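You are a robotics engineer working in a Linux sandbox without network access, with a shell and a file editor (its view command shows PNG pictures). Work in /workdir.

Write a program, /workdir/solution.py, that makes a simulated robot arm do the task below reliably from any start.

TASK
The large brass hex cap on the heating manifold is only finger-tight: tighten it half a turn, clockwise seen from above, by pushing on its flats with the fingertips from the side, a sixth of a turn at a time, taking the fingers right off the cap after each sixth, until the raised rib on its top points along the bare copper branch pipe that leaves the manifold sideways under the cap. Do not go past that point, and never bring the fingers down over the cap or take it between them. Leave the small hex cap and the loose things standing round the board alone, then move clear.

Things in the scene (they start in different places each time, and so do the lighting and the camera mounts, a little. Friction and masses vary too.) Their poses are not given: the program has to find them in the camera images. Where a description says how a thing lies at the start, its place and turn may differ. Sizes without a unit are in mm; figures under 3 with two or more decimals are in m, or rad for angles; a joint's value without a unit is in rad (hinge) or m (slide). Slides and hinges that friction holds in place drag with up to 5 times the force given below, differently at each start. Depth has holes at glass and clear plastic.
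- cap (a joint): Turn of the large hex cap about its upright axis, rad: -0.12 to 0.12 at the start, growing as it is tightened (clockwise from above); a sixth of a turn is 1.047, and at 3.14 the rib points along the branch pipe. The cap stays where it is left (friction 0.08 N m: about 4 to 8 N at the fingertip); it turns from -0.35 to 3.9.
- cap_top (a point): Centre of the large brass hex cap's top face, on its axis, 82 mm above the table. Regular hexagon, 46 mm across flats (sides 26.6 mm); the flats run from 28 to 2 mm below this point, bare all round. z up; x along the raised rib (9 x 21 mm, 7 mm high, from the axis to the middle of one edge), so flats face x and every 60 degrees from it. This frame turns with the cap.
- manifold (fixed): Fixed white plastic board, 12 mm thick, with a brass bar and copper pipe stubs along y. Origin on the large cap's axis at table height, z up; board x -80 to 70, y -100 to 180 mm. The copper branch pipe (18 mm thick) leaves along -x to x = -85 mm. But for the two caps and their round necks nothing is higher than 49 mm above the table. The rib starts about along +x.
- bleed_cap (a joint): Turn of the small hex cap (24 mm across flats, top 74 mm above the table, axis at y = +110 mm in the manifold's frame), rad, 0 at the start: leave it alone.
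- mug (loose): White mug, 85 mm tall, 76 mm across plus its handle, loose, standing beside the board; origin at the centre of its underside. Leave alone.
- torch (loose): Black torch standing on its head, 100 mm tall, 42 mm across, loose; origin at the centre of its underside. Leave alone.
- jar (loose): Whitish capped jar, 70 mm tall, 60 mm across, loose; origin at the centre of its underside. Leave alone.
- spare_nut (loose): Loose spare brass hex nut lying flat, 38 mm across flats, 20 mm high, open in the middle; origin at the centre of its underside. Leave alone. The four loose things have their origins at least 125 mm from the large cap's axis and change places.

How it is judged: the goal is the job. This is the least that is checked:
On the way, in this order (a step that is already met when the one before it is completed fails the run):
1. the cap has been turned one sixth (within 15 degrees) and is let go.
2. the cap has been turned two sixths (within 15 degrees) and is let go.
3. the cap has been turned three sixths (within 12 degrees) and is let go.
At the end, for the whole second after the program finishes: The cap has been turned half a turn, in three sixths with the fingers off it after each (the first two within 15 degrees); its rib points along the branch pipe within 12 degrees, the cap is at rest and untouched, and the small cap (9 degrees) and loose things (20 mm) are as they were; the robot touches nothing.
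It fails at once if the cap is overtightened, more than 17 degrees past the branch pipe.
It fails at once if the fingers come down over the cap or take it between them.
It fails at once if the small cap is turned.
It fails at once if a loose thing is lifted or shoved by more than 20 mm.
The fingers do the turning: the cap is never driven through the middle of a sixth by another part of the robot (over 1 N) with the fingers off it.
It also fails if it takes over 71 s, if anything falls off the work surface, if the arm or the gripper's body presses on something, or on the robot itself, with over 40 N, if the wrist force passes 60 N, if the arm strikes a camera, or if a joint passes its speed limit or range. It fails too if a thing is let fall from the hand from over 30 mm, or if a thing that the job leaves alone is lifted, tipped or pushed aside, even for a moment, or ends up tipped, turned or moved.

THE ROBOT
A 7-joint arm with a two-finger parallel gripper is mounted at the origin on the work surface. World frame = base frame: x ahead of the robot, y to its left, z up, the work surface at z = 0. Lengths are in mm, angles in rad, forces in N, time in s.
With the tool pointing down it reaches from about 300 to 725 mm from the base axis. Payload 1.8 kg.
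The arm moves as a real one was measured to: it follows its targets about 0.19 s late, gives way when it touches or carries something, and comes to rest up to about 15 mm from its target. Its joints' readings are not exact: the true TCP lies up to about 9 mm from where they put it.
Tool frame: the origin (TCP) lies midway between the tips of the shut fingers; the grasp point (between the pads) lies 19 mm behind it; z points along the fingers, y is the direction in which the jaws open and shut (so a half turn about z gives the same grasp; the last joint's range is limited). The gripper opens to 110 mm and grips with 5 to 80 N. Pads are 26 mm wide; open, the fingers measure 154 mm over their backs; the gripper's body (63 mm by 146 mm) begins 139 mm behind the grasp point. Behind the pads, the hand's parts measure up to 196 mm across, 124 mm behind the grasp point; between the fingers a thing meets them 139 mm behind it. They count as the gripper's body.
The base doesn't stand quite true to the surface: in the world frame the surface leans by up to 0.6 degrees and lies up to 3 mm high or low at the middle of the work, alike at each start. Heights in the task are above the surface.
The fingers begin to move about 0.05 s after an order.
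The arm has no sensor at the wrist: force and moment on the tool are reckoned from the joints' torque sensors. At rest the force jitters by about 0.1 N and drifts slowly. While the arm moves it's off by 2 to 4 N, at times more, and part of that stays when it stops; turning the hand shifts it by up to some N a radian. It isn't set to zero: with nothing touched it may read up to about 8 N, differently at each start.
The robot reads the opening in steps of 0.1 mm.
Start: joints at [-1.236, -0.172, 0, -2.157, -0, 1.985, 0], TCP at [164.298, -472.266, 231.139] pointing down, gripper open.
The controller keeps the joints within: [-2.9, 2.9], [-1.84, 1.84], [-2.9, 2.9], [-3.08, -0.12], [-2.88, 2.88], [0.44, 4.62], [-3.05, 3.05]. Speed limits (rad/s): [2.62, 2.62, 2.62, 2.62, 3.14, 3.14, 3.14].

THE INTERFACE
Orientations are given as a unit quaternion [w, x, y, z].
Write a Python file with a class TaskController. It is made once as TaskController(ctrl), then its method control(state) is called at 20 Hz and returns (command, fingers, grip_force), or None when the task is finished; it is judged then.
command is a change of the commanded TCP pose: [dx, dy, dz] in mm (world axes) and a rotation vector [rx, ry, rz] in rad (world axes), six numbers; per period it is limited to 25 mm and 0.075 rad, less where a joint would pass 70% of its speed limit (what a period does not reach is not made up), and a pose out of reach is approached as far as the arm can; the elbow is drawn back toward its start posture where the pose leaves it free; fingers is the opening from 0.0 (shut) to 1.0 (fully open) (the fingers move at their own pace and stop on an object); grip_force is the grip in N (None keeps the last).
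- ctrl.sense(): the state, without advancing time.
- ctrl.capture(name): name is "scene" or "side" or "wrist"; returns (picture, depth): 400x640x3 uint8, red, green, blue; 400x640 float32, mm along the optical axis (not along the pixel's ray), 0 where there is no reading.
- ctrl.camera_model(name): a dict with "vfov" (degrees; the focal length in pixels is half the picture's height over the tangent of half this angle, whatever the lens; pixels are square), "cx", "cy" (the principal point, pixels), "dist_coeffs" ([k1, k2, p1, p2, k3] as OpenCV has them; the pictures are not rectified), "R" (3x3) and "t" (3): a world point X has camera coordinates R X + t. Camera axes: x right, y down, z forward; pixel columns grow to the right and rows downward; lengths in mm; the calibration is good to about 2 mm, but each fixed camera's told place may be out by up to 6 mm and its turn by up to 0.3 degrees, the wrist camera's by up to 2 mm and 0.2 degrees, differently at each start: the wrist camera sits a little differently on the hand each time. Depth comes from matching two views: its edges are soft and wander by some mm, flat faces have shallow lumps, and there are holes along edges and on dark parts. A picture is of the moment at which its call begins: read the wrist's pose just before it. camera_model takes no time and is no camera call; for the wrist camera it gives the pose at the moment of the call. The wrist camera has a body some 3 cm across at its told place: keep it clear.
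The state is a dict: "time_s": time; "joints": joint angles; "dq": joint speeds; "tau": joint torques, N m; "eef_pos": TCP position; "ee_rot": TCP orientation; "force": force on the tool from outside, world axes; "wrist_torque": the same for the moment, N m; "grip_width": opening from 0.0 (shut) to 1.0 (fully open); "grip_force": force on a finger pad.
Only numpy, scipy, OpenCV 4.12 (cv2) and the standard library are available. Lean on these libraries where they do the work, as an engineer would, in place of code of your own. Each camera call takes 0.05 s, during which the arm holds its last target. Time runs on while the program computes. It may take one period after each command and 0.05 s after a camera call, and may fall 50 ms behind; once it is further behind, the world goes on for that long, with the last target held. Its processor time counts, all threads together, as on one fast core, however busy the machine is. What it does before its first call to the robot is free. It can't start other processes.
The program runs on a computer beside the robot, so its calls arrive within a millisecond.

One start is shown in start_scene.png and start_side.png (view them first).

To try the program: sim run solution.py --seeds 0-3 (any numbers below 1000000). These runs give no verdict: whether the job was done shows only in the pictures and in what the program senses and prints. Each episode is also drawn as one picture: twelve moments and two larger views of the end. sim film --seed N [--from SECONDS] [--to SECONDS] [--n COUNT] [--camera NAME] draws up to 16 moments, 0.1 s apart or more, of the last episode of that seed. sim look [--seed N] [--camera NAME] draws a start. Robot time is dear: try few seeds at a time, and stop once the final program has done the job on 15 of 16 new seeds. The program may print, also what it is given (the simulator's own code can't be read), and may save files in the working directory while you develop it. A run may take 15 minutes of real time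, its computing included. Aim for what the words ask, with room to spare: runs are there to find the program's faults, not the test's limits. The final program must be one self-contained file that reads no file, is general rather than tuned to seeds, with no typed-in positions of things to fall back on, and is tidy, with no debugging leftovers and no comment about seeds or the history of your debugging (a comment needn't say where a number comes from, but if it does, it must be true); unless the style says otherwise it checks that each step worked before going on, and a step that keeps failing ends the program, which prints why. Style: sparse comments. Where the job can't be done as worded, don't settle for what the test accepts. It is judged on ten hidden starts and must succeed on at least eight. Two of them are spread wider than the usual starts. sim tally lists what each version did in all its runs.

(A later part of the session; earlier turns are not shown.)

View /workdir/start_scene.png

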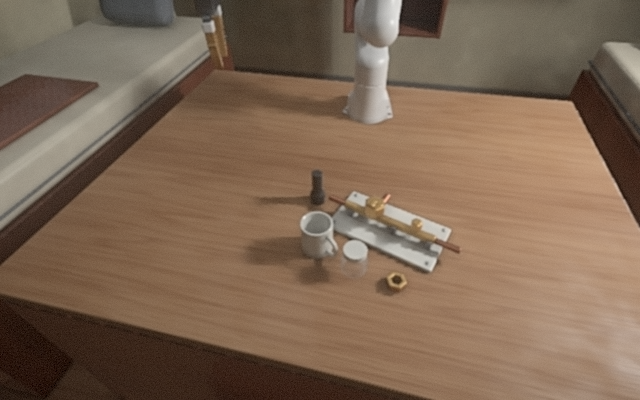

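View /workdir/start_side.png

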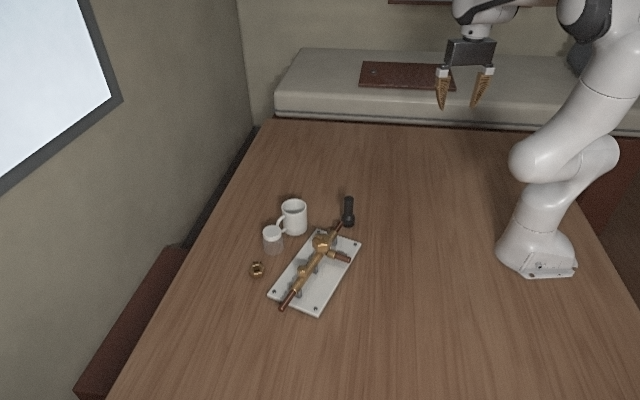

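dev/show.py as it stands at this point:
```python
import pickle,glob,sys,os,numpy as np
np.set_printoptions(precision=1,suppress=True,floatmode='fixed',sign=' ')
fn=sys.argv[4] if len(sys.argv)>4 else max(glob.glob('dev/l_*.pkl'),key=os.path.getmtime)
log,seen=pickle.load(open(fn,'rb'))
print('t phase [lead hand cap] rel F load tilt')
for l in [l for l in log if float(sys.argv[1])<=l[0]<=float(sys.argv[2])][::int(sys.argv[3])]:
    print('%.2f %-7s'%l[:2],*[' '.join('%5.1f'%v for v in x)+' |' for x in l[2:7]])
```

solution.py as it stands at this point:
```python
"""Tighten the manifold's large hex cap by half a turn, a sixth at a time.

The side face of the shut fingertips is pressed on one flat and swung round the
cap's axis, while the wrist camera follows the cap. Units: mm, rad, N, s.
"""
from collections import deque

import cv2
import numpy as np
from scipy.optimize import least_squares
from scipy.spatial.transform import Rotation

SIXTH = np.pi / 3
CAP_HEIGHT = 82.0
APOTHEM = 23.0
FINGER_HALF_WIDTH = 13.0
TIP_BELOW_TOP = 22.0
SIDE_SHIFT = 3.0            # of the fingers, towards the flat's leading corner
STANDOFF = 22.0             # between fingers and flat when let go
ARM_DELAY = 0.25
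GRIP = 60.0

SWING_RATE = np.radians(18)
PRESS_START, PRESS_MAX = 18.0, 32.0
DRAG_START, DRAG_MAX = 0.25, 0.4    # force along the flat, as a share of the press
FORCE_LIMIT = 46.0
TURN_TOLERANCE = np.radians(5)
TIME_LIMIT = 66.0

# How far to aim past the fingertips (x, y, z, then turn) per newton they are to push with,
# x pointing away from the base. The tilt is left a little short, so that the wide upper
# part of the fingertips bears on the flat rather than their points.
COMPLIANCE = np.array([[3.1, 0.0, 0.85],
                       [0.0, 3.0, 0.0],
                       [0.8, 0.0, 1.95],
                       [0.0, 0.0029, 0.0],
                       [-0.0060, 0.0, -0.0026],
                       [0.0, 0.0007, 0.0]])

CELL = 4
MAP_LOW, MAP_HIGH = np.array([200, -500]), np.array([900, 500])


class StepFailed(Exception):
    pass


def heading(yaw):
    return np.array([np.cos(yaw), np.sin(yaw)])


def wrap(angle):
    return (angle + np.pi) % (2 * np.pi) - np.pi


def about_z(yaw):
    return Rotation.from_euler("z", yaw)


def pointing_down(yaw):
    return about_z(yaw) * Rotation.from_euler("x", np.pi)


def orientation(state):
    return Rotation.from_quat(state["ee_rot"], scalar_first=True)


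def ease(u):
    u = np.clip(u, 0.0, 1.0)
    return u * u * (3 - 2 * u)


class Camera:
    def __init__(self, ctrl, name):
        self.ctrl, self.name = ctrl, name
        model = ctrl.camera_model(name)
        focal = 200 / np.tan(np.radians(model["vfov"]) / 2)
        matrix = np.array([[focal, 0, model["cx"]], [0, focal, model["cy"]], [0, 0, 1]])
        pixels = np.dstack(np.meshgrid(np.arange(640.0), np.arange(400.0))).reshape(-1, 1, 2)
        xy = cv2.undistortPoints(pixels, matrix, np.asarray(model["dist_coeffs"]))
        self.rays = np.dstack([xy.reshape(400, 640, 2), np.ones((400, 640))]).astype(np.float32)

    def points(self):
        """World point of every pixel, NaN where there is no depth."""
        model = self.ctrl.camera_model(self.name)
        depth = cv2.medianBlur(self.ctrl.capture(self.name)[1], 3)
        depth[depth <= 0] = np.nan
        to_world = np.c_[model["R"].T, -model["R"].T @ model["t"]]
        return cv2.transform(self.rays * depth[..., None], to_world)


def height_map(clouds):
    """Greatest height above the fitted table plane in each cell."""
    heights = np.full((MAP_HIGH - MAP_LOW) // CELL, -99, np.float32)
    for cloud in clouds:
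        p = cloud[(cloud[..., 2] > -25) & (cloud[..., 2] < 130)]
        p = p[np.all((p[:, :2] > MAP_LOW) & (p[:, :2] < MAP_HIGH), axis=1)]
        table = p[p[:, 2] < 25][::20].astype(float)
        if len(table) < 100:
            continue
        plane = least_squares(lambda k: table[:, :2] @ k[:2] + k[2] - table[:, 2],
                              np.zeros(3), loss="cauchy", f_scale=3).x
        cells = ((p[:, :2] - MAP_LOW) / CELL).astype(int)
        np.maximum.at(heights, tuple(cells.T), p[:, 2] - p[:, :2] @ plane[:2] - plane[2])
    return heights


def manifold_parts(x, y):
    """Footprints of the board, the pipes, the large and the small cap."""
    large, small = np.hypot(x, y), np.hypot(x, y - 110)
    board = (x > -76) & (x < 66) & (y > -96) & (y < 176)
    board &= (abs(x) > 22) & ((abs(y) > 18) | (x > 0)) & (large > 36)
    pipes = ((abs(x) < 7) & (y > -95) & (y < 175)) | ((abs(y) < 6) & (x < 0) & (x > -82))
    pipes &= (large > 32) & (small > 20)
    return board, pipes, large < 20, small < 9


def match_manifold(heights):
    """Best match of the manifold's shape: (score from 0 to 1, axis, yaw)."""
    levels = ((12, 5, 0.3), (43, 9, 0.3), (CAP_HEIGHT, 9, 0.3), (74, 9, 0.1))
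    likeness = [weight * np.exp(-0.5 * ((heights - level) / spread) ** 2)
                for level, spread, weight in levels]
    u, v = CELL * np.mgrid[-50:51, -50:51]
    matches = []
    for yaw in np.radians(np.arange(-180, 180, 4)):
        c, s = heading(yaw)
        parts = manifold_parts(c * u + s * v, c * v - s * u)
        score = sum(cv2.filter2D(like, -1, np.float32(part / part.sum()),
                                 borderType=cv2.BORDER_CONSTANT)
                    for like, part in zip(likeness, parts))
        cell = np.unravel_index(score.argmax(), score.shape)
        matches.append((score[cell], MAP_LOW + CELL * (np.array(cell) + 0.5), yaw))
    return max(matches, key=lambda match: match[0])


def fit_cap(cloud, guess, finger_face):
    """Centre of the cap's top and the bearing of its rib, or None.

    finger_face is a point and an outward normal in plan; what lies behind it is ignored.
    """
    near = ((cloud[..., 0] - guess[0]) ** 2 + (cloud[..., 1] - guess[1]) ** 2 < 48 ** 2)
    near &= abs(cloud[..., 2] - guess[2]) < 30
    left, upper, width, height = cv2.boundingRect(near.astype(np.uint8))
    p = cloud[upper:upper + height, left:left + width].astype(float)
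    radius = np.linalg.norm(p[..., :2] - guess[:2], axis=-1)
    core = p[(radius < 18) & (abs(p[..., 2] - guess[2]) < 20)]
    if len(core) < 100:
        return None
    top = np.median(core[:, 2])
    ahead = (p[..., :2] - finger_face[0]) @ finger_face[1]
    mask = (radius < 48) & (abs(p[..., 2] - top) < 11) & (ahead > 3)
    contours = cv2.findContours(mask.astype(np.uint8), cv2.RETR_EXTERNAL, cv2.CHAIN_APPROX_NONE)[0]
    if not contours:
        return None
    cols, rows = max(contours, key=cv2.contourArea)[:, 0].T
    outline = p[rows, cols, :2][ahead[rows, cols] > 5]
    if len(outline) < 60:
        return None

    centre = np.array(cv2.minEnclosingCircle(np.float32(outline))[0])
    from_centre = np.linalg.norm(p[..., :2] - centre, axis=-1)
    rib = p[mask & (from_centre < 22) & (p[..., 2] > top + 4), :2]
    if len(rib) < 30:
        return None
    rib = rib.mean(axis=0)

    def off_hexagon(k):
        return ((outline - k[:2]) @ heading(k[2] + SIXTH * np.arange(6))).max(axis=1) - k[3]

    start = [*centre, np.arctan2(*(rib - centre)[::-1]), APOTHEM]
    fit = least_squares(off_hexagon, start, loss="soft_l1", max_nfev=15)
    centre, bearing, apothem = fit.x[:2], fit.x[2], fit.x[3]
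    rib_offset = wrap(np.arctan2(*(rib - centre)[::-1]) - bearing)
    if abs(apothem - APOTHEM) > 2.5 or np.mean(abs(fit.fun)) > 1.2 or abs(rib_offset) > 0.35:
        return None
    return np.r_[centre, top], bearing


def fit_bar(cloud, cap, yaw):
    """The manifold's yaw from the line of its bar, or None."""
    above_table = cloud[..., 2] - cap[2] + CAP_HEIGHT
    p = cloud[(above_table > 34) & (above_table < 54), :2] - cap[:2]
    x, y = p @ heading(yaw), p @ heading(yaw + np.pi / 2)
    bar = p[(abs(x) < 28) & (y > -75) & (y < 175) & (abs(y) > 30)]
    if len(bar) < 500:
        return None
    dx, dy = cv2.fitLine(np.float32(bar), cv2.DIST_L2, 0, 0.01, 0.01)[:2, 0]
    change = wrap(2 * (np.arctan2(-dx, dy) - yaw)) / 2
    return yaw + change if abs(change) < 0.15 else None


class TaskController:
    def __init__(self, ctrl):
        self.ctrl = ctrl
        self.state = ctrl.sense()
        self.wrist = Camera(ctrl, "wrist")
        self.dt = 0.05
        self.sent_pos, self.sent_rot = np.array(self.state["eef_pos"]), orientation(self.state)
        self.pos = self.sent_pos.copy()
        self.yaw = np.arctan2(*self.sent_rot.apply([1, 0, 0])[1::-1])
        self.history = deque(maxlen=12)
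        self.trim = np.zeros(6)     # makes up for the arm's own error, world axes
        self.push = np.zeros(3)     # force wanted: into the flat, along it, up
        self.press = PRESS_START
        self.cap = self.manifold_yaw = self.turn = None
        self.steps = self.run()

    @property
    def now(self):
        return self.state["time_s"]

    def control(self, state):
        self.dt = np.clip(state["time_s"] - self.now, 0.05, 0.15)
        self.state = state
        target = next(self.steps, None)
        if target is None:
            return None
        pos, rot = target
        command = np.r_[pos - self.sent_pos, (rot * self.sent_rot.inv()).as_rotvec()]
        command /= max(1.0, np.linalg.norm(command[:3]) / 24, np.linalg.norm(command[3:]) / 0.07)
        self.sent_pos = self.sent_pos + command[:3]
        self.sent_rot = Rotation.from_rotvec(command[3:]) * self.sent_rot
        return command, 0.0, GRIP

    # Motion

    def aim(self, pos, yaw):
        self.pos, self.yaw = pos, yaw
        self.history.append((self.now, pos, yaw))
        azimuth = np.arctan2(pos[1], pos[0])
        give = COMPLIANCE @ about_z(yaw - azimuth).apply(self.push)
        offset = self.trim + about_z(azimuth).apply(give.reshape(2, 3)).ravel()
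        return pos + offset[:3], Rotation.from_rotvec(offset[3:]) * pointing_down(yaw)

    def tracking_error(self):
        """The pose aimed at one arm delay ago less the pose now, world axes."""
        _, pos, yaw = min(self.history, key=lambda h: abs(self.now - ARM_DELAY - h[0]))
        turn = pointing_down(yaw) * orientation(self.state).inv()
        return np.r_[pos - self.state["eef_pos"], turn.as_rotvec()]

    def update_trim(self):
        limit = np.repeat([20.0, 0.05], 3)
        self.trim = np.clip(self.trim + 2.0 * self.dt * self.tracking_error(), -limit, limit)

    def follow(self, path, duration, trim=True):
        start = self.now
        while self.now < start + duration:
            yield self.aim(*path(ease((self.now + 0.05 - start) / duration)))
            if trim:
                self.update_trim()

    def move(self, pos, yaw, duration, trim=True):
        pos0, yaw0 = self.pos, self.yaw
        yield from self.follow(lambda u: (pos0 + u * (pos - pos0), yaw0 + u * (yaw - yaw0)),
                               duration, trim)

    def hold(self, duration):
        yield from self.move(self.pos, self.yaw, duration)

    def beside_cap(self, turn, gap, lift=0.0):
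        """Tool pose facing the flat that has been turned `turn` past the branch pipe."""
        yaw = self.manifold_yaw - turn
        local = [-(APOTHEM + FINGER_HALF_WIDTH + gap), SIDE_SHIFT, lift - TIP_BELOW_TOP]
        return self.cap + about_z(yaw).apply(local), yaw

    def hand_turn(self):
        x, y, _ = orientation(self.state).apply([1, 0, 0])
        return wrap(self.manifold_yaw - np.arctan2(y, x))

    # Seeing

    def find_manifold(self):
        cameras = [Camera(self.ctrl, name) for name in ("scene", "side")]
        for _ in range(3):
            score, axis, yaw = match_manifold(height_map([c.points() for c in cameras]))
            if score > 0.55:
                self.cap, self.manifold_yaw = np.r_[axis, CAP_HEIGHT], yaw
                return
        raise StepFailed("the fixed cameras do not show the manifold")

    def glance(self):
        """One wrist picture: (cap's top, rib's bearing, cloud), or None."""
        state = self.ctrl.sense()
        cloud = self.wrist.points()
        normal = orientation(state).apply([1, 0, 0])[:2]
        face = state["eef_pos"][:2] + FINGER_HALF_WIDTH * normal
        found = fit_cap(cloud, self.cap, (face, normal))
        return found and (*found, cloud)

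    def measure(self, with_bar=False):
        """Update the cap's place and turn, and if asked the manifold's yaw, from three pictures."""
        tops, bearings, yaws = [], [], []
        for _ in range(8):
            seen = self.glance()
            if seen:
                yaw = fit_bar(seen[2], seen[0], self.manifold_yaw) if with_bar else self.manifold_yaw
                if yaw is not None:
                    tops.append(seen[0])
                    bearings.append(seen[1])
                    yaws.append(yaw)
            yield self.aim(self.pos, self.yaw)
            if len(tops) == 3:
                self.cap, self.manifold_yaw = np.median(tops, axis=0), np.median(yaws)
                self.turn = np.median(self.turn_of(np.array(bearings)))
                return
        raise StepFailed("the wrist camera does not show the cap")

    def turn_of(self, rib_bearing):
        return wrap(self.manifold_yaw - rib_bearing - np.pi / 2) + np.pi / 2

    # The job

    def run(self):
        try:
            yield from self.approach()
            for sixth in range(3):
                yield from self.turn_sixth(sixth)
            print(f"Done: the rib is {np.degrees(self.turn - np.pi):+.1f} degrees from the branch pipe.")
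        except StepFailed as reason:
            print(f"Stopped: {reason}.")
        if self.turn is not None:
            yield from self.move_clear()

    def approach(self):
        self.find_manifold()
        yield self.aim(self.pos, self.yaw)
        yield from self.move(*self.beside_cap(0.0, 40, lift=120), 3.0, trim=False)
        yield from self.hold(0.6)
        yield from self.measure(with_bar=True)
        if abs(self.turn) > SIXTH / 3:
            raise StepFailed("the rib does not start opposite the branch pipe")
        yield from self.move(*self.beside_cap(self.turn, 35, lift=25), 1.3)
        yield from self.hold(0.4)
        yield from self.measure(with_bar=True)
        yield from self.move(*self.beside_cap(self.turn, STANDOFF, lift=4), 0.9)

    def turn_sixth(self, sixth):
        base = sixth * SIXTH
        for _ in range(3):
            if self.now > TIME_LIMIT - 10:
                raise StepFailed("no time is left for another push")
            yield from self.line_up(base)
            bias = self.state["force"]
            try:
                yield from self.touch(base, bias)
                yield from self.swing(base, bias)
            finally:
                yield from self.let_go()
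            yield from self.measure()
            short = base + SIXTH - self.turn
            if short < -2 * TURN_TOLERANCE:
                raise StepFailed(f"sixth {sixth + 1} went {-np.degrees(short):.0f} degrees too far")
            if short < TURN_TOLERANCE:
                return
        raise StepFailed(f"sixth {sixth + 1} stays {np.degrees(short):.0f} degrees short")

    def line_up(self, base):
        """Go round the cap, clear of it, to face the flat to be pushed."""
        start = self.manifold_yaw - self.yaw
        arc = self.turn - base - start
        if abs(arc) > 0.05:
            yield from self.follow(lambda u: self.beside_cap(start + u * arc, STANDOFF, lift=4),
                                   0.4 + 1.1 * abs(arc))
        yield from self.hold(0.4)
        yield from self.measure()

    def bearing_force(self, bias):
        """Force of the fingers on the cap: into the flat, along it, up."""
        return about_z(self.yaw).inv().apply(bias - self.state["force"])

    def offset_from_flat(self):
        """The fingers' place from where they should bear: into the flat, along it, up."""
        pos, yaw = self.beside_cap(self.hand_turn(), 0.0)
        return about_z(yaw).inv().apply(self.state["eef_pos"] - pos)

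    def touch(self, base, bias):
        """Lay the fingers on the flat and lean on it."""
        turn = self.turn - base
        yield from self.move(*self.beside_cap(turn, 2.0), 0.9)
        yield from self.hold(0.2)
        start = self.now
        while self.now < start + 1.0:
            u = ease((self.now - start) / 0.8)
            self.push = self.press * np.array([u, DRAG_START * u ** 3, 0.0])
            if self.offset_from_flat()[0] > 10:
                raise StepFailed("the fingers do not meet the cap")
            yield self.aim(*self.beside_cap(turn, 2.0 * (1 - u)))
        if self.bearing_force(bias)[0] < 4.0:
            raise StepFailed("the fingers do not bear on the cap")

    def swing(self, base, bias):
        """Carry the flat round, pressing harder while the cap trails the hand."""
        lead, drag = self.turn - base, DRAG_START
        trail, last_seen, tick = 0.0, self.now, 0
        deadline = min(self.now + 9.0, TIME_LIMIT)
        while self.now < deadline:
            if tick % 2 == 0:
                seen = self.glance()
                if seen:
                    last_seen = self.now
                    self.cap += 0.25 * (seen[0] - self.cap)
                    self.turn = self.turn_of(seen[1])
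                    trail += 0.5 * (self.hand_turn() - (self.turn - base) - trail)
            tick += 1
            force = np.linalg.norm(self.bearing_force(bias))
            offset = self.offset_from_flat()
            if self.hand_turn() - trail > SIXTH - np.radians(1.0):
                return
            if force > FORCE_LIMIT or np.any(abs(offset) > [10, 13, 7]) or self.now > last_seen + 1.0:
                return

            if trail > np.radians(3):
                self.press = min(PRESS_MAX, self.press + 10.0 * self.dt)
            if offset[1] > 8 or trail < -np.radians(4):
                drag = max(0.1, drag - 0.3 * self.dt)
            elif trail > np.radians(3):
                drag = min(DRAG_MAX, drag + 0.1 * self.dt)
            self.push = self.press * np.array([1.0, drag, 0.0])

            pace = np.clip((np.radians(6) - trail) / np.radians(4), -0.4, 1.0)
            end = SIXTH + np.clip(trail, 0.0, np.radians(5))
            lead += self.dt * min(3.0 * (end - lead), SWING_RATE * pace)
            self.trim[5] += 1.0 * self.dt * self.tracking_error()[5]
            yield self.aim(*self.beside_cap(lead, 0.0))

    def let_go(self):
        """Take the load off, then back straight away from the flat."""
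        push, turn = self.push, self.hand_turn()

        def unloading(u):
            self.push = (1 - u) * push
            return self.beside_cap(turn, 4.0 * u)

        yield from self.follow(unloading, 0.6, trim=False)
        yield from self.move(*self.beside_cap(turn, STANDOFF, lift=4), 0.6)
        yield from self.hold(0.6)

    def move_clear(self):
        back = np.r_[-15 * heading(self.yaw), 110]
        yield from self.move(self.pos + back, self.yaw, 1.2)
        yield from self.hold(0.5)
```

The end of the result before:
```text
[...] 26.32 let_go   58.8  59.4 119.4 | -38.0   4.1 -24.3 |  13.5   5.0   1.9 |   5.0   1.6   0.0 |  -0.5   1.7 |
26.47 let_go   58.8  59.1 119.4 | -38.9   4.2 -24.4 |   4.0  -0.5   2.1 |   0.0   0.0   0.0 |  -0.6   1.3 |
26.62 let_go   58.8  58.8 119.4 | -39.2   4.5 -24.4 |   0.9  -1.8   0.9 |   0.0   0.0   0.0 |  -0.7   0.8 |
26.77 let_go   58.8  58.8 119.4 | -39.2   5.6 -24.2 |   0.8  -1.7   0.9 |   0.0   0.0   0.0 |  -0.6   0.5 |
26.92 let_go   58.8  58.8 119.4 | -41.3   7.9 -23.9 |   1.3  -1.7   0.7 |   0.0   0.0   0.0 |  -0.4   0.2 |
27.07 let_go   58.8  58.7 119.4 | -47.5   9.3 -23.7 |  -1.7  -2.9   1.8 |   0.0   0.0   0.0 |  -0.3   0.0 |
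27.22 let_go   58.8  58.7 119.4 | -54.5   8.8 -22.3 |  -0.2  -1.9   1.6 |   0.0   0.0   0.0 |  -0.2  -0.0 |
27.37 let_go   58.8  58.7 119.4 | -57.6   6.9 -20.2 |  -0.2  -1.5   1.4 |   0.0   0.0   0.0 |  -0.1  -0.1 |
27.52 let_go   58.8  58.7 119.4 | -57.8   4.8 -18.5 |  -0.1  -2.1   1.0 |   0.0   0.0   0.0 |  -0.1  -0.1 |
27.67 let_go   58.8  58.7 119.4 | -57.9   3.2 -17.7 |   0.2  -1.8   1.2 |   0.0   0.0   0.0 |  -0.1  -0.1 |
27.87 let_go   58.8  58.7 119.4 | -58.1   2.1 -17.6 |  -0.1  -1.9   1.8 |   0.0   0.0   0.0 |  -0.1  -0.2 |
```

```bash
cd /workdir; cat > dev/ed.py <<'E'
s=open('solution.py').read()
def rep(a,b):
    global s
    assert s.count(a)==1,a
    s=s.replace(a,b)
rep("18.0, 32.0","18.0, 35.0")
rep("0.25, 0.4    #","0.25, 0.42   #")
rep("TIME_LIMIT = 66.0","TIME_LIMIT = 65.0           # pushing ends by then, leaving time to move clear")
rep("self.press = PRESS_START","self.press, self.drag = PRESS_START, DRAG_START")
rep("DRAG_START * u ** 3","self.drag * u ** 3")
rep("lead, drag = self.turn - base, DRAG_START","lead = self.turn - base")
rep("drag = max(0.1, drag -","self.drag = max(0.1, self.drag -")
rep("drag = min(DRAG_MAX, drag +","self.drag = min(DRAG_MAX, self.drag +")
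rep("[1.0, drag, 0.0]","[1.0, self.drag, 0.0]")
rep('''            try:
                yield from self.touch(base, bias)
                yield from self.swing(base, bias)
            finally:
                yield from self.let_go()
''','''            yield from self.touch(base, bias)
            yield from self.swing(base, bias)
            yield from self.let_go()
''')
rep('''        if self.turn is not None:
''','''            if self.push.any():
                yield from self.let_go()
        if self.turn is not None:
''')
rep("TIME_LIMIT - 10","TIME_LIMIT - 5")
rep('''            if force > FORCE_LIMIT or np.any(abs(offset) > [10, 13, 7]) or self.now > last_seen + 1.0:
''','''            slipped = np.any(abs(offset) > [10, 13, 7])
            if slipped or force > FORCE_LIMIT or self.now > last_seen + 1.0:
''')
rep('''        """Carry the flat round, pressing harder while the cap trails the hand."""''','''        """Carry the flat round, pressing harder while the cap trails the hand.

        Ends early on a slip, too much force or loss of sight; the caller measures the result.
        """''')
rep('''            if short < -2 * TURN_TOLERANCE:''','''            if short < -OVERSHOOT_LIMIT:''')
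rep("TURN_TOLERANCE = np.radians(5)","TURN_TOLERANCE, OVERSHOOT_LIMIT = np.radians(5), np.radians(12)")
open('solution.py','w').write(s)
E
python3 dev/ed.py
cat >> dev/tail.py <<'E'
_mm=match_manifold
def match_manifold(h):
    r=_mm(h); print('  score %.2f'%r[0]); return r
E
cat solution.py dev/tail.py > dev/t.py; sim run dev/t.py --seeds 10-13; sim film --seed 10 --from 8 --to 18 --n 12 --camera wrist
```

```text
seed 10: ran (39.79 s, 0.99 s of it while the program computed)
  peaks (forces smoothed over 0.04 s; joint_speed as a share of its limit): {'wrist_N': 28.45, 'joint_speed': 0.34}
  printed:
      score 0.79
      t 5.0  turn 1.3 cap [ 428.1 -133.4   88.6] yaw -9.4
      t 7.1  turn -0.1 cap [ 428.7 -129.2   88.7] yaw -9.0
      swing 3.5s Fmax [25.  7.  7.] side -0.8..2.5 z -22.5..-21.8 trail -1.9..3.5 load [18.  4.  0.]
      t 16.4 let_go turn 60.2 cap [ 431.2 -127.    89.3] yaw -9.0
      swing 3.8s Fmax [27. 10. 10.] side -5.1..-0.1 z -21.3..-20.5 trail -2.4..6.0 load [21.  6.  0.]
      t 26.7 let_go turn 118.6 cap [ 431.2 -127.    89.4] yaw -9.0
      swing 3.6s Fmax [27. 11. 10.] side -3.1..1.1 z -21.5..-20.7 trail -2.2..3.8 load [21.  6.  0.]
      t 36.8 let_go turn 178.9 cap [ 431.2 -127.    89.4] yaw -9.0
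    Done: the rib is -1.1 degrees from the branch pipe.
      missed 0 of 99
seed 11: ran (41.02 s, 0.87 s of it while the program computed)
  peaks (forces smoothed over 0.04 s; joint_speed as a share of its limit): {'wrist_N': 33.26, 'joint_speed': 0.35}
  printed:
      score 0.82
      t 4.9  turn 1.3 cap [519.9 -72.1  87.6] yaw -26.7
      t 7.0  turn 1.7 cap [520.1 -68.1  88.1] yaw -26.4
      swing 4.8s Fmax [30. 14.  8.] side -2.2..4.7 z -22.3..-21.7 trail -1.6..12.0 load [27.  9.  0.]
      t 17.6 let_go turn 59.8 cap [521.2 -64.7  88.2] yaw -26.4
      swing 3.8s Fmax [31. 17.  8.] side -0.2..5.7 z -22.9..-22.0 trail -0.8..4.7 load [27.  9.  0.]
      t 27.9 let_go turn 120.9 cap [521.  -64.5  88.2] yaw -26.4
      swing 3.7s Fmax [31. 15.  9.] side -2.6..2.5 z -22.8..-22.1 trail -0.8..5.1 load [27.  9.  0.]
      t 38.0 let_go turn 179.6 cap [521.2 -64.4  88.2] yaw -26.4
    Done: the rib is -0.4 degrees from the branch pipe.
      missed 0 of 107
seed 12: ran (39.9 s, 0.95 s of it while the program computed)
  peaks (forces smoothed over 0.04 s; joint_speed as a share of its limit): {'wrist_N': 22.6, 'joint_speed': 0.33}
  printed:
      score 0.89
      t 5.0  turn 5.3 cap [623.8 155.6  91.4] yaw -18.3
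      t 7.0  turn 5.1 cap [622.  158.1  91.2] yaw -18.2
      swing 3.5s Fmax [18.  9.  3.] side 2.2..6.2 z -23.3..-23.2 trail 0.8..4.5 load [18.  4.  0.]
      t 16.2 let_go turn 61.0 cap [620.5 159.1  90.9] yaw -18.2
      swing 3.8s Fmax [20.  9.  3.] side -0.9..3.5 z -23.6..-23.4 trail -1.1..5.8 load [18.  4.  0.]
      t 26.6 let_go turn 121.0 cap [620.6 159.1  90.9] yaw -18.2
      swing 3.8s Fmax [23. 11.  4.] side -1.5..3.5 z -23.5..-23.3 trail -0.2..5.7 load [20.  5.  0.]
      t 36.9 let_go turn 180.8 cap [620.7 159.1  90.9] yaw -18.2
    Done: the rib is +0.8 degrees from the branch pipe.
      missed 0 of 100
seed 13: ran (39.63 s, 1.02 s of it while the program computed)
  peaks (forces smoothed over 0.04 s; joint_speed as a share of its limit): {'wrist_N': 21.34, 'joint_speed': 0.33}
  printed:
      score 0.86
      t 5.1  turn 6.6 cap [603.6 145.5  90.1] yaw -13.6
      t 7.1  turn 6.6 cap [601.7 149.3  90.3] yaw -13.4
      swing 3.4s Fmax [20.  7.  2.] side 2.1..5.9 z -23.2..-23.1 trail 0.0..4.3 load [18.  4.  0.]
      t 16.4 let_go turn 61.6 cap [600.1 151.2  90.2] yaw -13.4
      swing 3.7s Fmax [21.  9.  4.] side 0.1..4.7 z -23.4..-23.1 trail -0.7..4.8 load [18.  4.  0.]
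      t 26.6 let_go turn 121.1 cap [600.2 151.1  90.2] yaw -13.4
      swing 3.5s Fmax [23.  7.  3.] side 0.2..4.4 z -23.6..-23.3 trail -1.3..4.8 load [18.  4.  0.]
      t 36.6 let_go turn 180.8 cap [600.3 151.   90.2] yaw -13.4
    Done: the rib is +0.8 degrees from the branch pipe.
      missed 0 of 96
seed 10 drawn, picture: /workdir/pics/film_21_10.png
seed 11 drawn, picture: /workdir/pics/film_21_11.png
seed 12 drawn, picture: /workdir/pics/film_21_12.png
seed 13 drawn, picture: /workdir/pics/film_21_13.png
4 run
picture: /workdir/pics/part_0_10.png
```

View /workdir/pics/part_0_10.png

View /workdir/pics/film_21_11.png

```bash
cd /workdir; python3 dev/show.py 4 30 4 dev/l_431*
```

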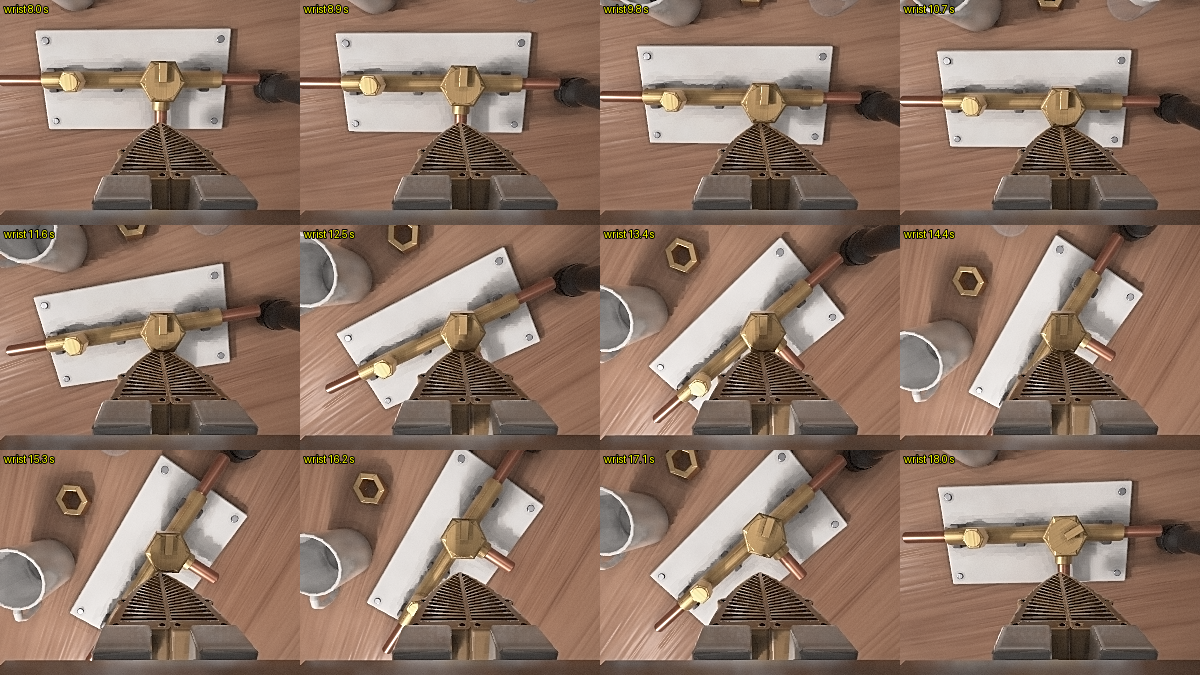

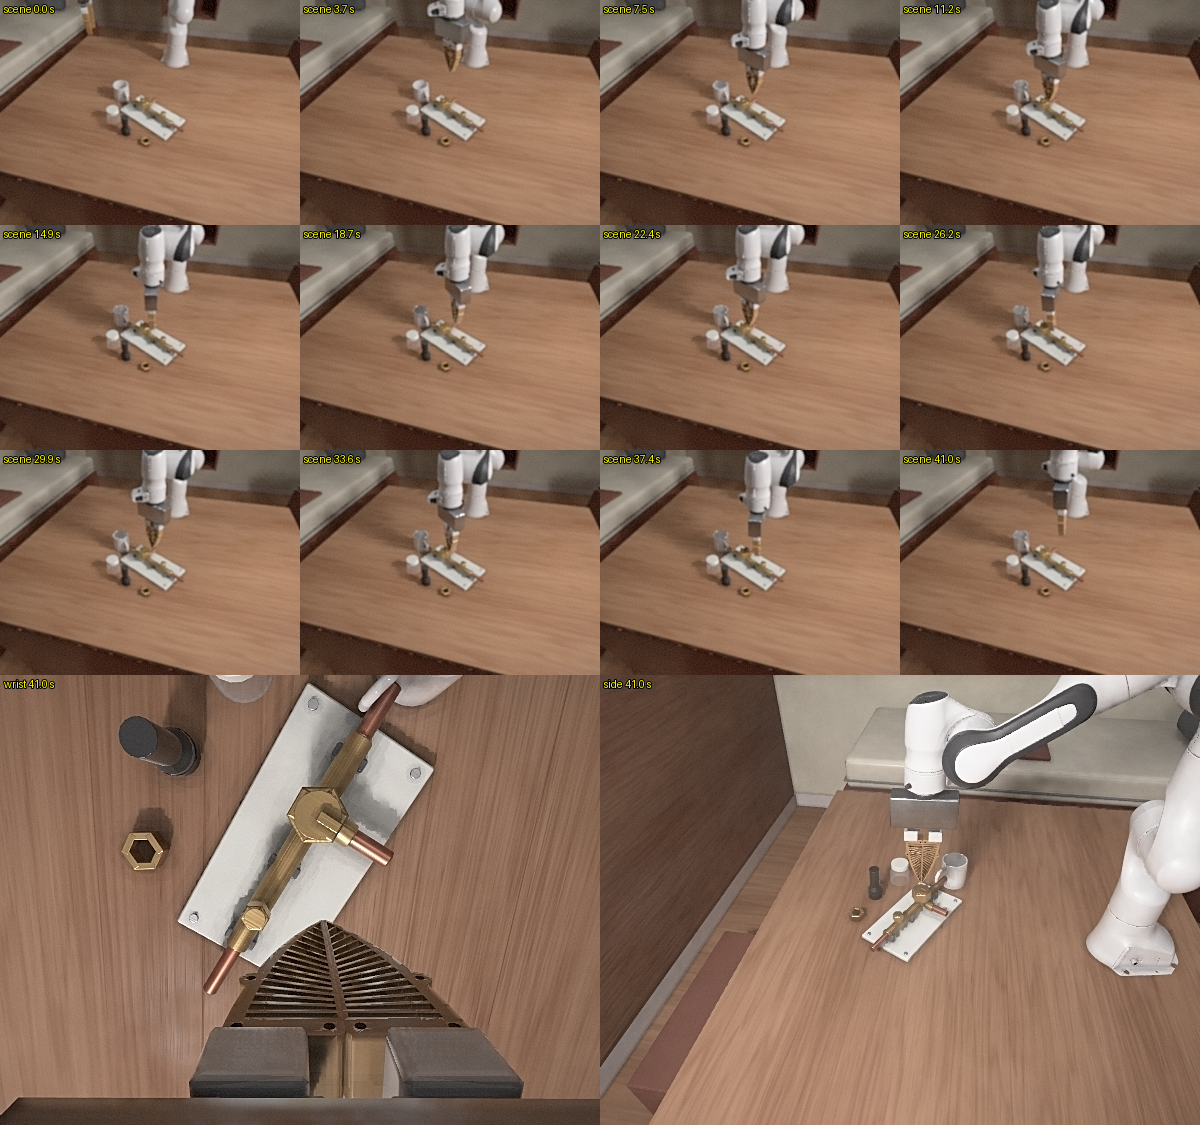

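```text
t phase [lead hand cap] rel F load tilt
5.04          -1.4  -1.2   1.3 | -75.6  22.1  91.3 |  -0.1  -2.2  -2.3 |   0.0   0.0   0.0 |   0.8  -0.0 |
5.24          -1.1  -1.3   1.3 | -75.5  22.1  91.1 |   0.2  -2.5  -2.7 |   0.0   0.0   0.0 |   0.9  -0.1 |
5.44          -0.7  -1.5   1.3 | -74.7  19.0  86.0 |  -1.8  -4.6  -4.0 |   0.0   0.0   0.0 |   0.6  -0.4 |
5.64          -0.1  -1.5   1.3 | -74.2  14.4  71.6 |   0.7  -3.3  -5.2 |   0.0   0.0   0.0 |   0.4  -0.4 |
5.84           0.5  -0.9   1.3 | -73.8  10.1  51.7 |  -1.1  -3.5  -2.1 |   0.0   0.0   0.0 |   0.2  -0.3 |
6.04           1.0  -0.1   1.3 | -73.2   6.8  31.3 |  -1.9  -3.9  -2.8 |   0.0   0.0   0.0 |   0.1  -0.1 |
6.24           1.2   0.6   1.3 | -72.4   4.5  14.3 |   0.6  -4.7  -2.8 |   0.0   0.0   0.0 |   0.0   0.1 |
6.44           1.3   1.1   1.3 | -71.9   3.5   4.1 |  -0.1  -4.8  -3.6 |   0.0   0.0   0.0 |   0.1   0.3 |
6.64           1.3   1.2   1.3 | -71.5   3.4   1.9 |  -0.9  -3.5  -4.6 |   0.0   0.0   0.0 |   0.1   0.4 |
6.89           1.3   1.3   1.3 | -70.6   3.4   2.3 |  -0.6  -3.5  -4.0 |   0.0   0.0   0.0 |   0.1   0.3 |
7.19           1.5   1.7  -0.1 | -70.1  -0.9   2.4 |  -0.6  -3.4  -3.5 |   0.0   0.0   0.0 |   0.1   0.2 |
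7.39           1.1   1.6  -0.1 | -69.2  -0.4   2.4 |  -0.2  -3.4  -4.3 |   0.0   0.0   0.0 |  -0.0   0.0 |
7.59           0.5   1.2  -0.1 | -66.8   0.5  -0.4 |   1.3  -3.0  -3.6 |   0.0   0.0   0.0 |  -0.1  -0.3 |
7.79          -0.0   0.8  -0.1 | -63.9   1.9  -7.5 |  -1.4  -3.3  -2.7 |   0.0   0.0   0.0 |  -0.2  -0.3 |
7.99          -0.1   0.4  -0.1 | -62.3   3.1 -16.0 |  -0.7  -2.7  -3.8 |   0.0   0.0   0.0 |  -0.1  -0.1 |
8.19 line_up  -0.1   0.2  -0.1 | -62.4   3.7 -21.0 |  -1.0  -3.7  -3.9 |   0.0   0.0   0.0 |  -0.1   0.1 |
8.39 line_up  -0.1   0.1  -0.1 | -60.7   3.4 -20.5 |  -1.1  -3.9  -3.8 |   0.0   0.0   0.0 |  -0.0   0.1 |
8.74 touch    -0.1   0.0   0.1 | -58.1   2.0 -18.4 |   0.0   0.0   0.0 |   0.0   0.0   0.0 |  -0.1  -0.3 |
8.94 touch    -0.1  -0.0   0.1 | -58.0   2.0 -18.5 |   0.3   0.4  -0.1 |   0.0   0.0   0.0 |  -0.1  -0.2 |
9.14 touch    -0.0  -0.1   0.1 | -55.9   2.1 -18.4 |  -0.2   1.3   0.6 |   0.0   0.0   0.0 |  -0.0  -0.2 |
9.34 touch     0.1  -0.3   0.1 | -50.7   2.5 -18.6 |  -0.7   0.7   3.3 |   0.0   0.0   0.0 |   0.0  -0.2 |
9.54 touch     0.1  -0.4   0.1 | -44.5   2.8 -19.8 |  -0.1   0.6   2.7 |   0.0   0.0   0.0 |   0.1  -0.1 |
9.74 touch     0.1  -0.2   0.1 | -39.9   3.1 -21.6 |  -0.1   0.2   1.2 |   0.0   0.0   0.0 |   0.1   0.2 |
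9.94 touch     0.1  -0.1   0.1 | -38.3   3.1 -22.9 |   0.6  -0.0   0.4 |   0.8   0.0   0.0 |   0.1   0.3 |
10.14 touch     0.1  -0.0   0.1 | -36.0   3.0 -22.5 |   0.8   0.4   1.4 |   5.7   0.1   0.0 |   0.1   0.0 |
10.34 touch     0.1   0.0   0.1 | -33.4   2.9 -21.9 |   7.7   0.3  -0.4 |  12.3   1.4   0.0 |   0.0  -0.2 |
10.54 touch     0.1   0.1   0.1 | -32.8   3.0 -21.8 |  15.3   2.6  -2.4 |  17.2   3.9   0.0 |  -0.0  -0.3 |
10.74 touch     0.1   0.2   0.1 | -32.5   3.1 -21.7 |  19.4   4.8  -4.3 |  18.0   4.5   0.0 |  -0.1  -0.3 |
10.99 swing     3.7   0.2   1.5 | -33.2   0.9 -21.9 |  19.3   6.1  -4.8 |  18.0   4.5   0.0 |  -0.0  -0.3 |
11.29 swing     9.1   4.1   4.9 | -33.4  -0.5 -22.0 |  20.0   6.9  -5.4 |  18.0   4.5   0.0 |  -0.0  -0.3 |
11.59 swing    14.5   9.4   7.8 | -33.6  -0.7 -22.0 |  18.5   5.9  -5.0 |  18.0   4.5   0.0 |  -0.0  -0.3 |
11.89 swing    19.9  14.9  14.8 | -33.8  -0.8 -22.1 |  20.4   5.4  -5.6 |  18.0   4.5   0.0 |  -0.0  -0.3 |
12.19 swing    25.3  20.3  19.5 | -33.9  -0.8 -22.1 |  19.8   5.5  -5.4 |  18.0   4.5   0.0 |  -0.1  -0.3 |
12.49 swing    30.7  25.9  26.1 | -33.8  -0.8 -22.2 |  19.9   5.2  -5.6 |  18.0   4.5   0.0 |  -0.1  -0.4 |
12.79 swing    36.1  31.3  31.9 | -33.8  -0.7 -22.2 |  20.1   4.7  -5.8 |  18.0   4.5   0.0 |  -0.1  -0.4 |
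13.09 swing    41.5  36.8  37.5 | -33.7  -0.5 -22.3 |  22.5   4.5  -5.6 |  18.0   4.5   0.0 |  -0.1  -0.5 |
13.39 swing    46.9  42.3  42.3 | -33.6  -0.4 -22.4 |  22.3   5.1  -4.6 |  18.0   4.5   0.0 |  -0.0  -0.5 |
13.69 swing    52.3  47.7  48.7 | -33.6  -0.3 -22.4 |  23.5   5.9  -6.4 |  18.0   4.5   0.0 |   0.0  -0.5 |
13.99 swing    57.0  53.2  54.9 | -33.6   0.4 -22.5 |  22.9   5.8  -6.7 |  18.0   4.5   0.0 |   0.1  -0.5 |
14.29 let_go   57.6  57.6  59.2 | -33.4   2.8 -22.5 |  26.2   5.5  -5.4 |  17.6   4.4   0.0 |   0.1  -0.5 |
14.54 let_go   57.6  58.7  59.2 | -33.7   3.6 -22.6 |  20.5   5.4  -4.4 |   9.0   2.2   0.0 |   0.1  -0.5 |
14.74 let_go   57.6  58.6  59.2 | -34.4   3.5 -23.0 |   9.5   2.6  -0.1 |   1.3   0.3   0.0 |   0.0  -0.4 |
14.94 let_go   57.6  58.5  59.2 | -35.2   3.8 -23.4 |   2.2   0.6   2.1 |   0.0   0.0   0.0 |   0.0  -0.4 |
15.14 let_go   57.6  58.2  59.2 | -36.8   5.0 -23.4 |   0.9  -0.1   2.5 |   0.0   0.0   0.0 |   0.0  -0.4 |
15.34 let_go   57.6  57.5  59.2 | -41.2   8.1 -23.4 |   0.1  -0.6   1.7 |   0.0   0.0   0.0 |   0.0  -0.4 |
15.54 let_go   57.6  57.1  59.2 | -47.6  10.5 -23.7 |  -0.7  -0.4   1.2 |   0.0   0.0   0.0 |  -0.0  -0.4 |
15.74 let_go   57.6  57.1  59.2 | -52.0   9.1 -22.6 |  -0.3  -1.3   2.0 |   0.0   0.0   0.0 |  -0.0  -0.4 |
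15.94 let_go   57.6  57.2  59.2 | -53.8   5.4 -20.2 |  -0.8  -0.8   1.8 |   0.0   0.0   0.0 |  -0.1  -0.4 |
16.19 let_go   57.6  57.4  59.2 | -55.4   2.5 -17.9 |   0.2  -0.5   2.4 |   0.0   0.0   0.0 |  -0.1  -0.4 |
16.49 line_up  56.0  57.4  60.2 | -55.7   3.8 -17.4 |   0.3  -1.9   2.2 |   0.0   0.0   0.0 |  -0.1  -0.4 |
16.69 line_up  49.7  57.0  60.2 | -56.5   9.5 -17.8 |   0.3  -1.8   1.4 |   0.0   0.0   0.0 |  -0.1  -0.3 |
16.89 line_up  40.1  52.2  60.2 | -56.7  15.5 -18.4 |  -0.0  -1.9   1.4 |   0.0   0.0   0.0 |  -0.1  -0.0 |
17.09 line_up  28.9  43.6  60.2 | -55.8  18.4 -18.6 |  -0.7  -1.1   2.0 |   0.0   0.0   0.0 |   0.2   0.3 |
17.29 line_up  17.7  32.9  60.2 | -55.4  18.9 -18.1 |  -0.5  -0.6   2.1 |   0.0   0.0   0.0 |   0.5   0.3 |
17.49 line_up   8.2  21.5  60.2 | -55.9  16.1 -17.5 |  -0.9  -1.1   3.3 |   0.0   0.0   0.0 |   0.4   0.1 |
17.69 line_up   1.8  11.3  60.2 | -57.2  11.9 -17.0 |  -1.1  -0.6   1.6 |   0.0   0.0   0.0 |   0.2  -0.1 |
17.89 line_up   0.2   4.0  60.2 | -58.5   6.5 -17.0 |  -1.1  -0.3   1.7 |   0.0   0.0   0.0 |   0.1  -0.1 |
18.09 line_up   0.2   0.8  60.2 | -58.7   4.8 -17.0 |  -0.5  -0.2   1.4 |   0.0   0.0   0.0 |   0.1  -0.1 |
18.29 line_up   0.2  -0.1  60.2 | -58.7   4.8 -17.0 |  -1.0  -0.3   1.6 |   0.0   0.0   0.0 |   0.1  -0.1 |
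18.64 touch     0.2  -0.4  58.6 | -57.4   6.9 -16.5 |   0.0   0.0   0.0 |   0.0   0.0   0.0 |   0.1  -0.1 |
18.84 touch    -0.1  -0.4  58.6 | -57.3   7.3 -16.5 |   0.3   0.2  -0.3 |   0.0   0.0   0.0 |   0.1  -0.1 |
19.04 touch    -0.6  -0.6  58.6 | -57.2   7.6 -16.4 |   0.5   0.3  -0.4 |   0.0   0.0   0.0 |   0.0  -0.1 |
19.24 touch    -1.1  -0.9  58.6 | -56.7   6.7 -16.7 |   0.9  -0.3  -0.7 |   0.0   0.0   0.0 |  -0.1  -0.1 |
19.44 touch    -1.4  -1.2  58.6 | -51.6   4.4 -17.4 |   0.7   0.1  -0.6 |   0.0   0.0   0.0 |  -0.2   0.1 |
19.64 touch    -1.4  -1.5  58.6 | -45.4   1.9 -19.3 |   0.7   0.3   0.2 |   0.0   0.0   0.0 |  -0.4   0.4 |
19.84 touch    -1.4  -1.7  58.6 | -42.2   0.6 -21.5 |   1.7   0.9  -1.1 |   0.8   0.0   0.0 |  -0.5   0.7 |
20.04 touch    -1.4  -1.7  58.6 | -39.5   0.2 -21.9 |   1.9   1.1  -0.3 |   5.7   0.1   0.0 |  -0.6   0.7 |
20.24 touch    -1.4  -1.7  58.6 | -33.5   0.3 -20.6 |   7.4   1.9  -4.5 |  12.3   1.4   0.0 |  -0.6   0.1 |
20.44 touch    -1.4  -1.6  58.6 | -32.9   0.4 -20.5 |  15.2   4.0  -6.6 |  17.2   3.9   0.0 |  -0.5   0.0 |
20.64 touch    -1.4  -1.6  58.6 | -32.7   0.5 -20.4 |  19.4   6.5  -8.2 |  18.0   4.5   0.0 |  -0.5   0.0 |
20.89 swing     2.2  -1.5  59.1 | -33.2  -1.8 -20.5 |  19.1   7.9  -8.0 |  18.0   4.5   0.0 |  -0.5  -0.0 |
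21.19 swing     7.6   1.2  60.1 | -33.3  -4.5 -20.7 |  20.1   8.8  -8.4 |  18.0   4.5   0.0 |  -0.3  -0.0 |
21.49 swing    12.9   6.5  63.4 | -33.5  -4.9 -20.8 |  21.0   8.5  -8.3 |  18.0   4.5   0.0 |  -0.4  -0.1 |
21.79 swing    17.2  12.3  69.0 | -33.8  -4.1 -20.8 |  20.4   8.8  -8.1 |  20.0   5.4   0.0 |  -0.5  -0.1 |
22.09 swing    22.0  17.0  76.9 | -33.7  -3.4 -20.9 |  22.9   9.4  -9.3 |  21.0   5.9   0.0 |  -0.5  -0.2 |
22.39 swing    27.4  22.2  82.0 | -33.8  -3.7 -21.0 |  23.2   7.8  -8.6 |  21.0   5.9   0.0 |  -0.5  -0.2 |
22.69 swing    32.8  27.8  87.7 | -33.7  -3.7 -21.0 |  23.8   8.6  -7.3 |  21.0   5.9   0.0 |  -0.5  -0.3 |
22.99 swing    38.2  33.2  92.3 | -33.7  -3.6 -21.1 |  25.5   8.4  -8.7 |  21.0   5.9   0.0 |  -0.4  -0.3 |
23.29 swing    43.6  38.7  99.1 | -33.7  -3.5 -21.2 |  24.6   9.4  -7.6 |  21.0   5.9   0.0 |  -0.4  -0.4 |
23.59 swing    49.0  44.2 103.9 | -33.7  -3.4 -21.2 |  25.8   8.2  -9.4 |  21.0   5.9   0.0 |  -0.4  -0.4 |
23.89 swing    54.4  49.6 110.1 | -33.6  -3.3 -21.3 |  26.0   8.9  -8.5 |  21.0   5.9   0.0 |  -0.4  -0.4 |
24.19 swing    58.0  55.0 114.8 | -33.6  -2.2 -21.3 |  26.6   8.3  -6.9 |  21.0   5.9   0.0 |  -0.4  -0.4 |
24.49 let_go   58.4  58.4 119.0 | -33.6  -0.2 -21.3 |  27.1   7.2  -8.2 |  20.6   5.8   0.0 |  -0.4  -0.4 |
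24.74 let_go   58.4  59.2 119.0 | -33.9   0.3 -21.4 |  22.5   6.7  -7.8 |  10.5   2.9   0.0 |  -0.4  -0.4 |
24.94 let_go   58.4  59.1 119.0 | -34.7   0.1 -21.8 |  10.2   3.5  -3.9 |   1.6   0.4   0.0 |  -0.5  -0.3 |
25.14 let_go   58.4  59.0 119.0 | -35.4   0.1 -22.4 |   1.8   0.4  -1.3 |   0.0   0.0   0.0 |  -0.6  -0.3 |
25.34 let_go   58.4  59.0 119.0 | -35.5   0.1 -22.5 |   0.9   0.5  -1.0 |   0.0   0.0   0.0 |  -0.6  -0.3 |
25.54 let_go   58.4  58.9 119.0 | -38.3   2.1 -22.6 |   0.3  -0.4   0.6 |   0.0   0.0   0.0 |  -0.5  -0.1 |
25.74 let_go   58.4  58.4 119.0 | -46.3   6.7 -22.9 |  -0.4   1.6   0.8 |   0.0   0.0   0.0 |  -0.4   0.1 |
25.94 let_go   58.4  58.1 119.0 | -53.3   7.8 -22.5 |   0.9  -0.3  -0.2 |   0.0   0.0   0.0 |  -0.3   0.2 |
26.14 let_go   58.4  58.2 119.0 | -55.7   6.2 -20.6 |   0.4  -0.4   0.5 |   0.0   0.0   0.0 |  -0.1   0.1 |
26.34 let_go   58.4  58.3 119.0 | -57.0   4.6 -18.7 |  -0.4  -1.2   0.7 |   0.0   0.0   0.0 |   0.0  -0.1 |
26.69 line_up  58.2  58.3 118.6 | -57.3   4.3 -17.4 |   0.1  -1.3   0.9 |   0.0   0.0   0.0 |   0.1  -0.2 |
26.89 line_up  54.2  58.3 118.6 | -57.6   8.0 -17.6 |  -0.3  -0.8   0.5 |   0.0   0.0   0.0 |   0.1  -0.2 |
27.09 line_up  46.2  56.1 118.6 | -58.4  14.5 -18.2 |  -0.4  -0.1   0.3 |   0.0   0.0   0.0 |   0.1  -0.0 |
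27.29 line_up  35.6  49.3 118.6 | -56.9  18.7 -18.6 |   1.6  -1.7  -1.0 |   0.0   0.0   0.0 |   0.2   0.2 |
27.49 line_up  24.1  39.5 118.6 | -55.4  20.1 -18.5 |  -1.1  -2.2   0.0 |   0.0   0.0   0.0 |   0.6   0.3 |
27.69 line_up  13.2  28.0 118.6 | -54.8  17.9 -17.9 |  -1.6  -0.6  -1.0 |   0.0   0.0   0.0 |   0.5   0.1 |
27.89 line_up   4.4  16.7 118.6 | -55.7  14.4 -17.4 |   0.7  -0.6  -0.1 |   0.0   0.0   0.0 |   0.3  -0.1 |
28.09 line_up  -0.7   7.2 118.6 | -57.2  10.1 -17.0 |  -1.1  -0.6  -0.4 |   0.0   0.0   0.0 |   0.1  -0.2 |
28.29 line_up  -1.4   1.1 118.6 | -58.1   5.4 -17.1 |  -1.4   0.0  -0.7 |   0.0   0.0   0.0 |   0.0  -0.2 |
28.49 line_up  -1.4  -1.2 118.6 | -58.2   4.9 -17.1 |  -0.5  -0.9  -0.5 |   0.0   0.0   0.0 |   0.0  -0.2 |
28.74 line_up  -1.4  -1.9 118.6 | -58.2   4.9 -17.1 |  -0.5  -1.3  -0.2 |   0.0   0.0   0.0 |   0.0  -0.2 |
29.04 touch    -1.4  -2.0 117.7 | -57.0   7.0 -16.5 |   0.1   0.2  -0.0 |   0.0   0.0   0.0 |   0.0  -0.2 |
29.24 touch    -1.7  -2.1 117.7 | -57.0   7.2 -16.5 |  -0.1   0.6  -0.0 |   0.0   0.0   0.0 |  -0.0  -0.2 |
29.44 touch    -2.0  -2.1 117.7 | -57.0   6.6 -16.5 |   0.6   0.7  -0.3 |   0.0   0.0   0.0 |  -0.1  -0.2 |
29.64 touch    -2.2  -2.3 117.7 | -54.1   4.8 -16.9 |   1.5   1.6  -0.7 |   0.0   0.0   0.0 |  -0.3  -0.1 |
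29.84 touch    -2.3  -2.5 117.7 | -47.7   2.2 -18.3 |   1.2   2.6  -0.2 |   0.0   0.0   0.0 |  -0.5   0.1 |
```

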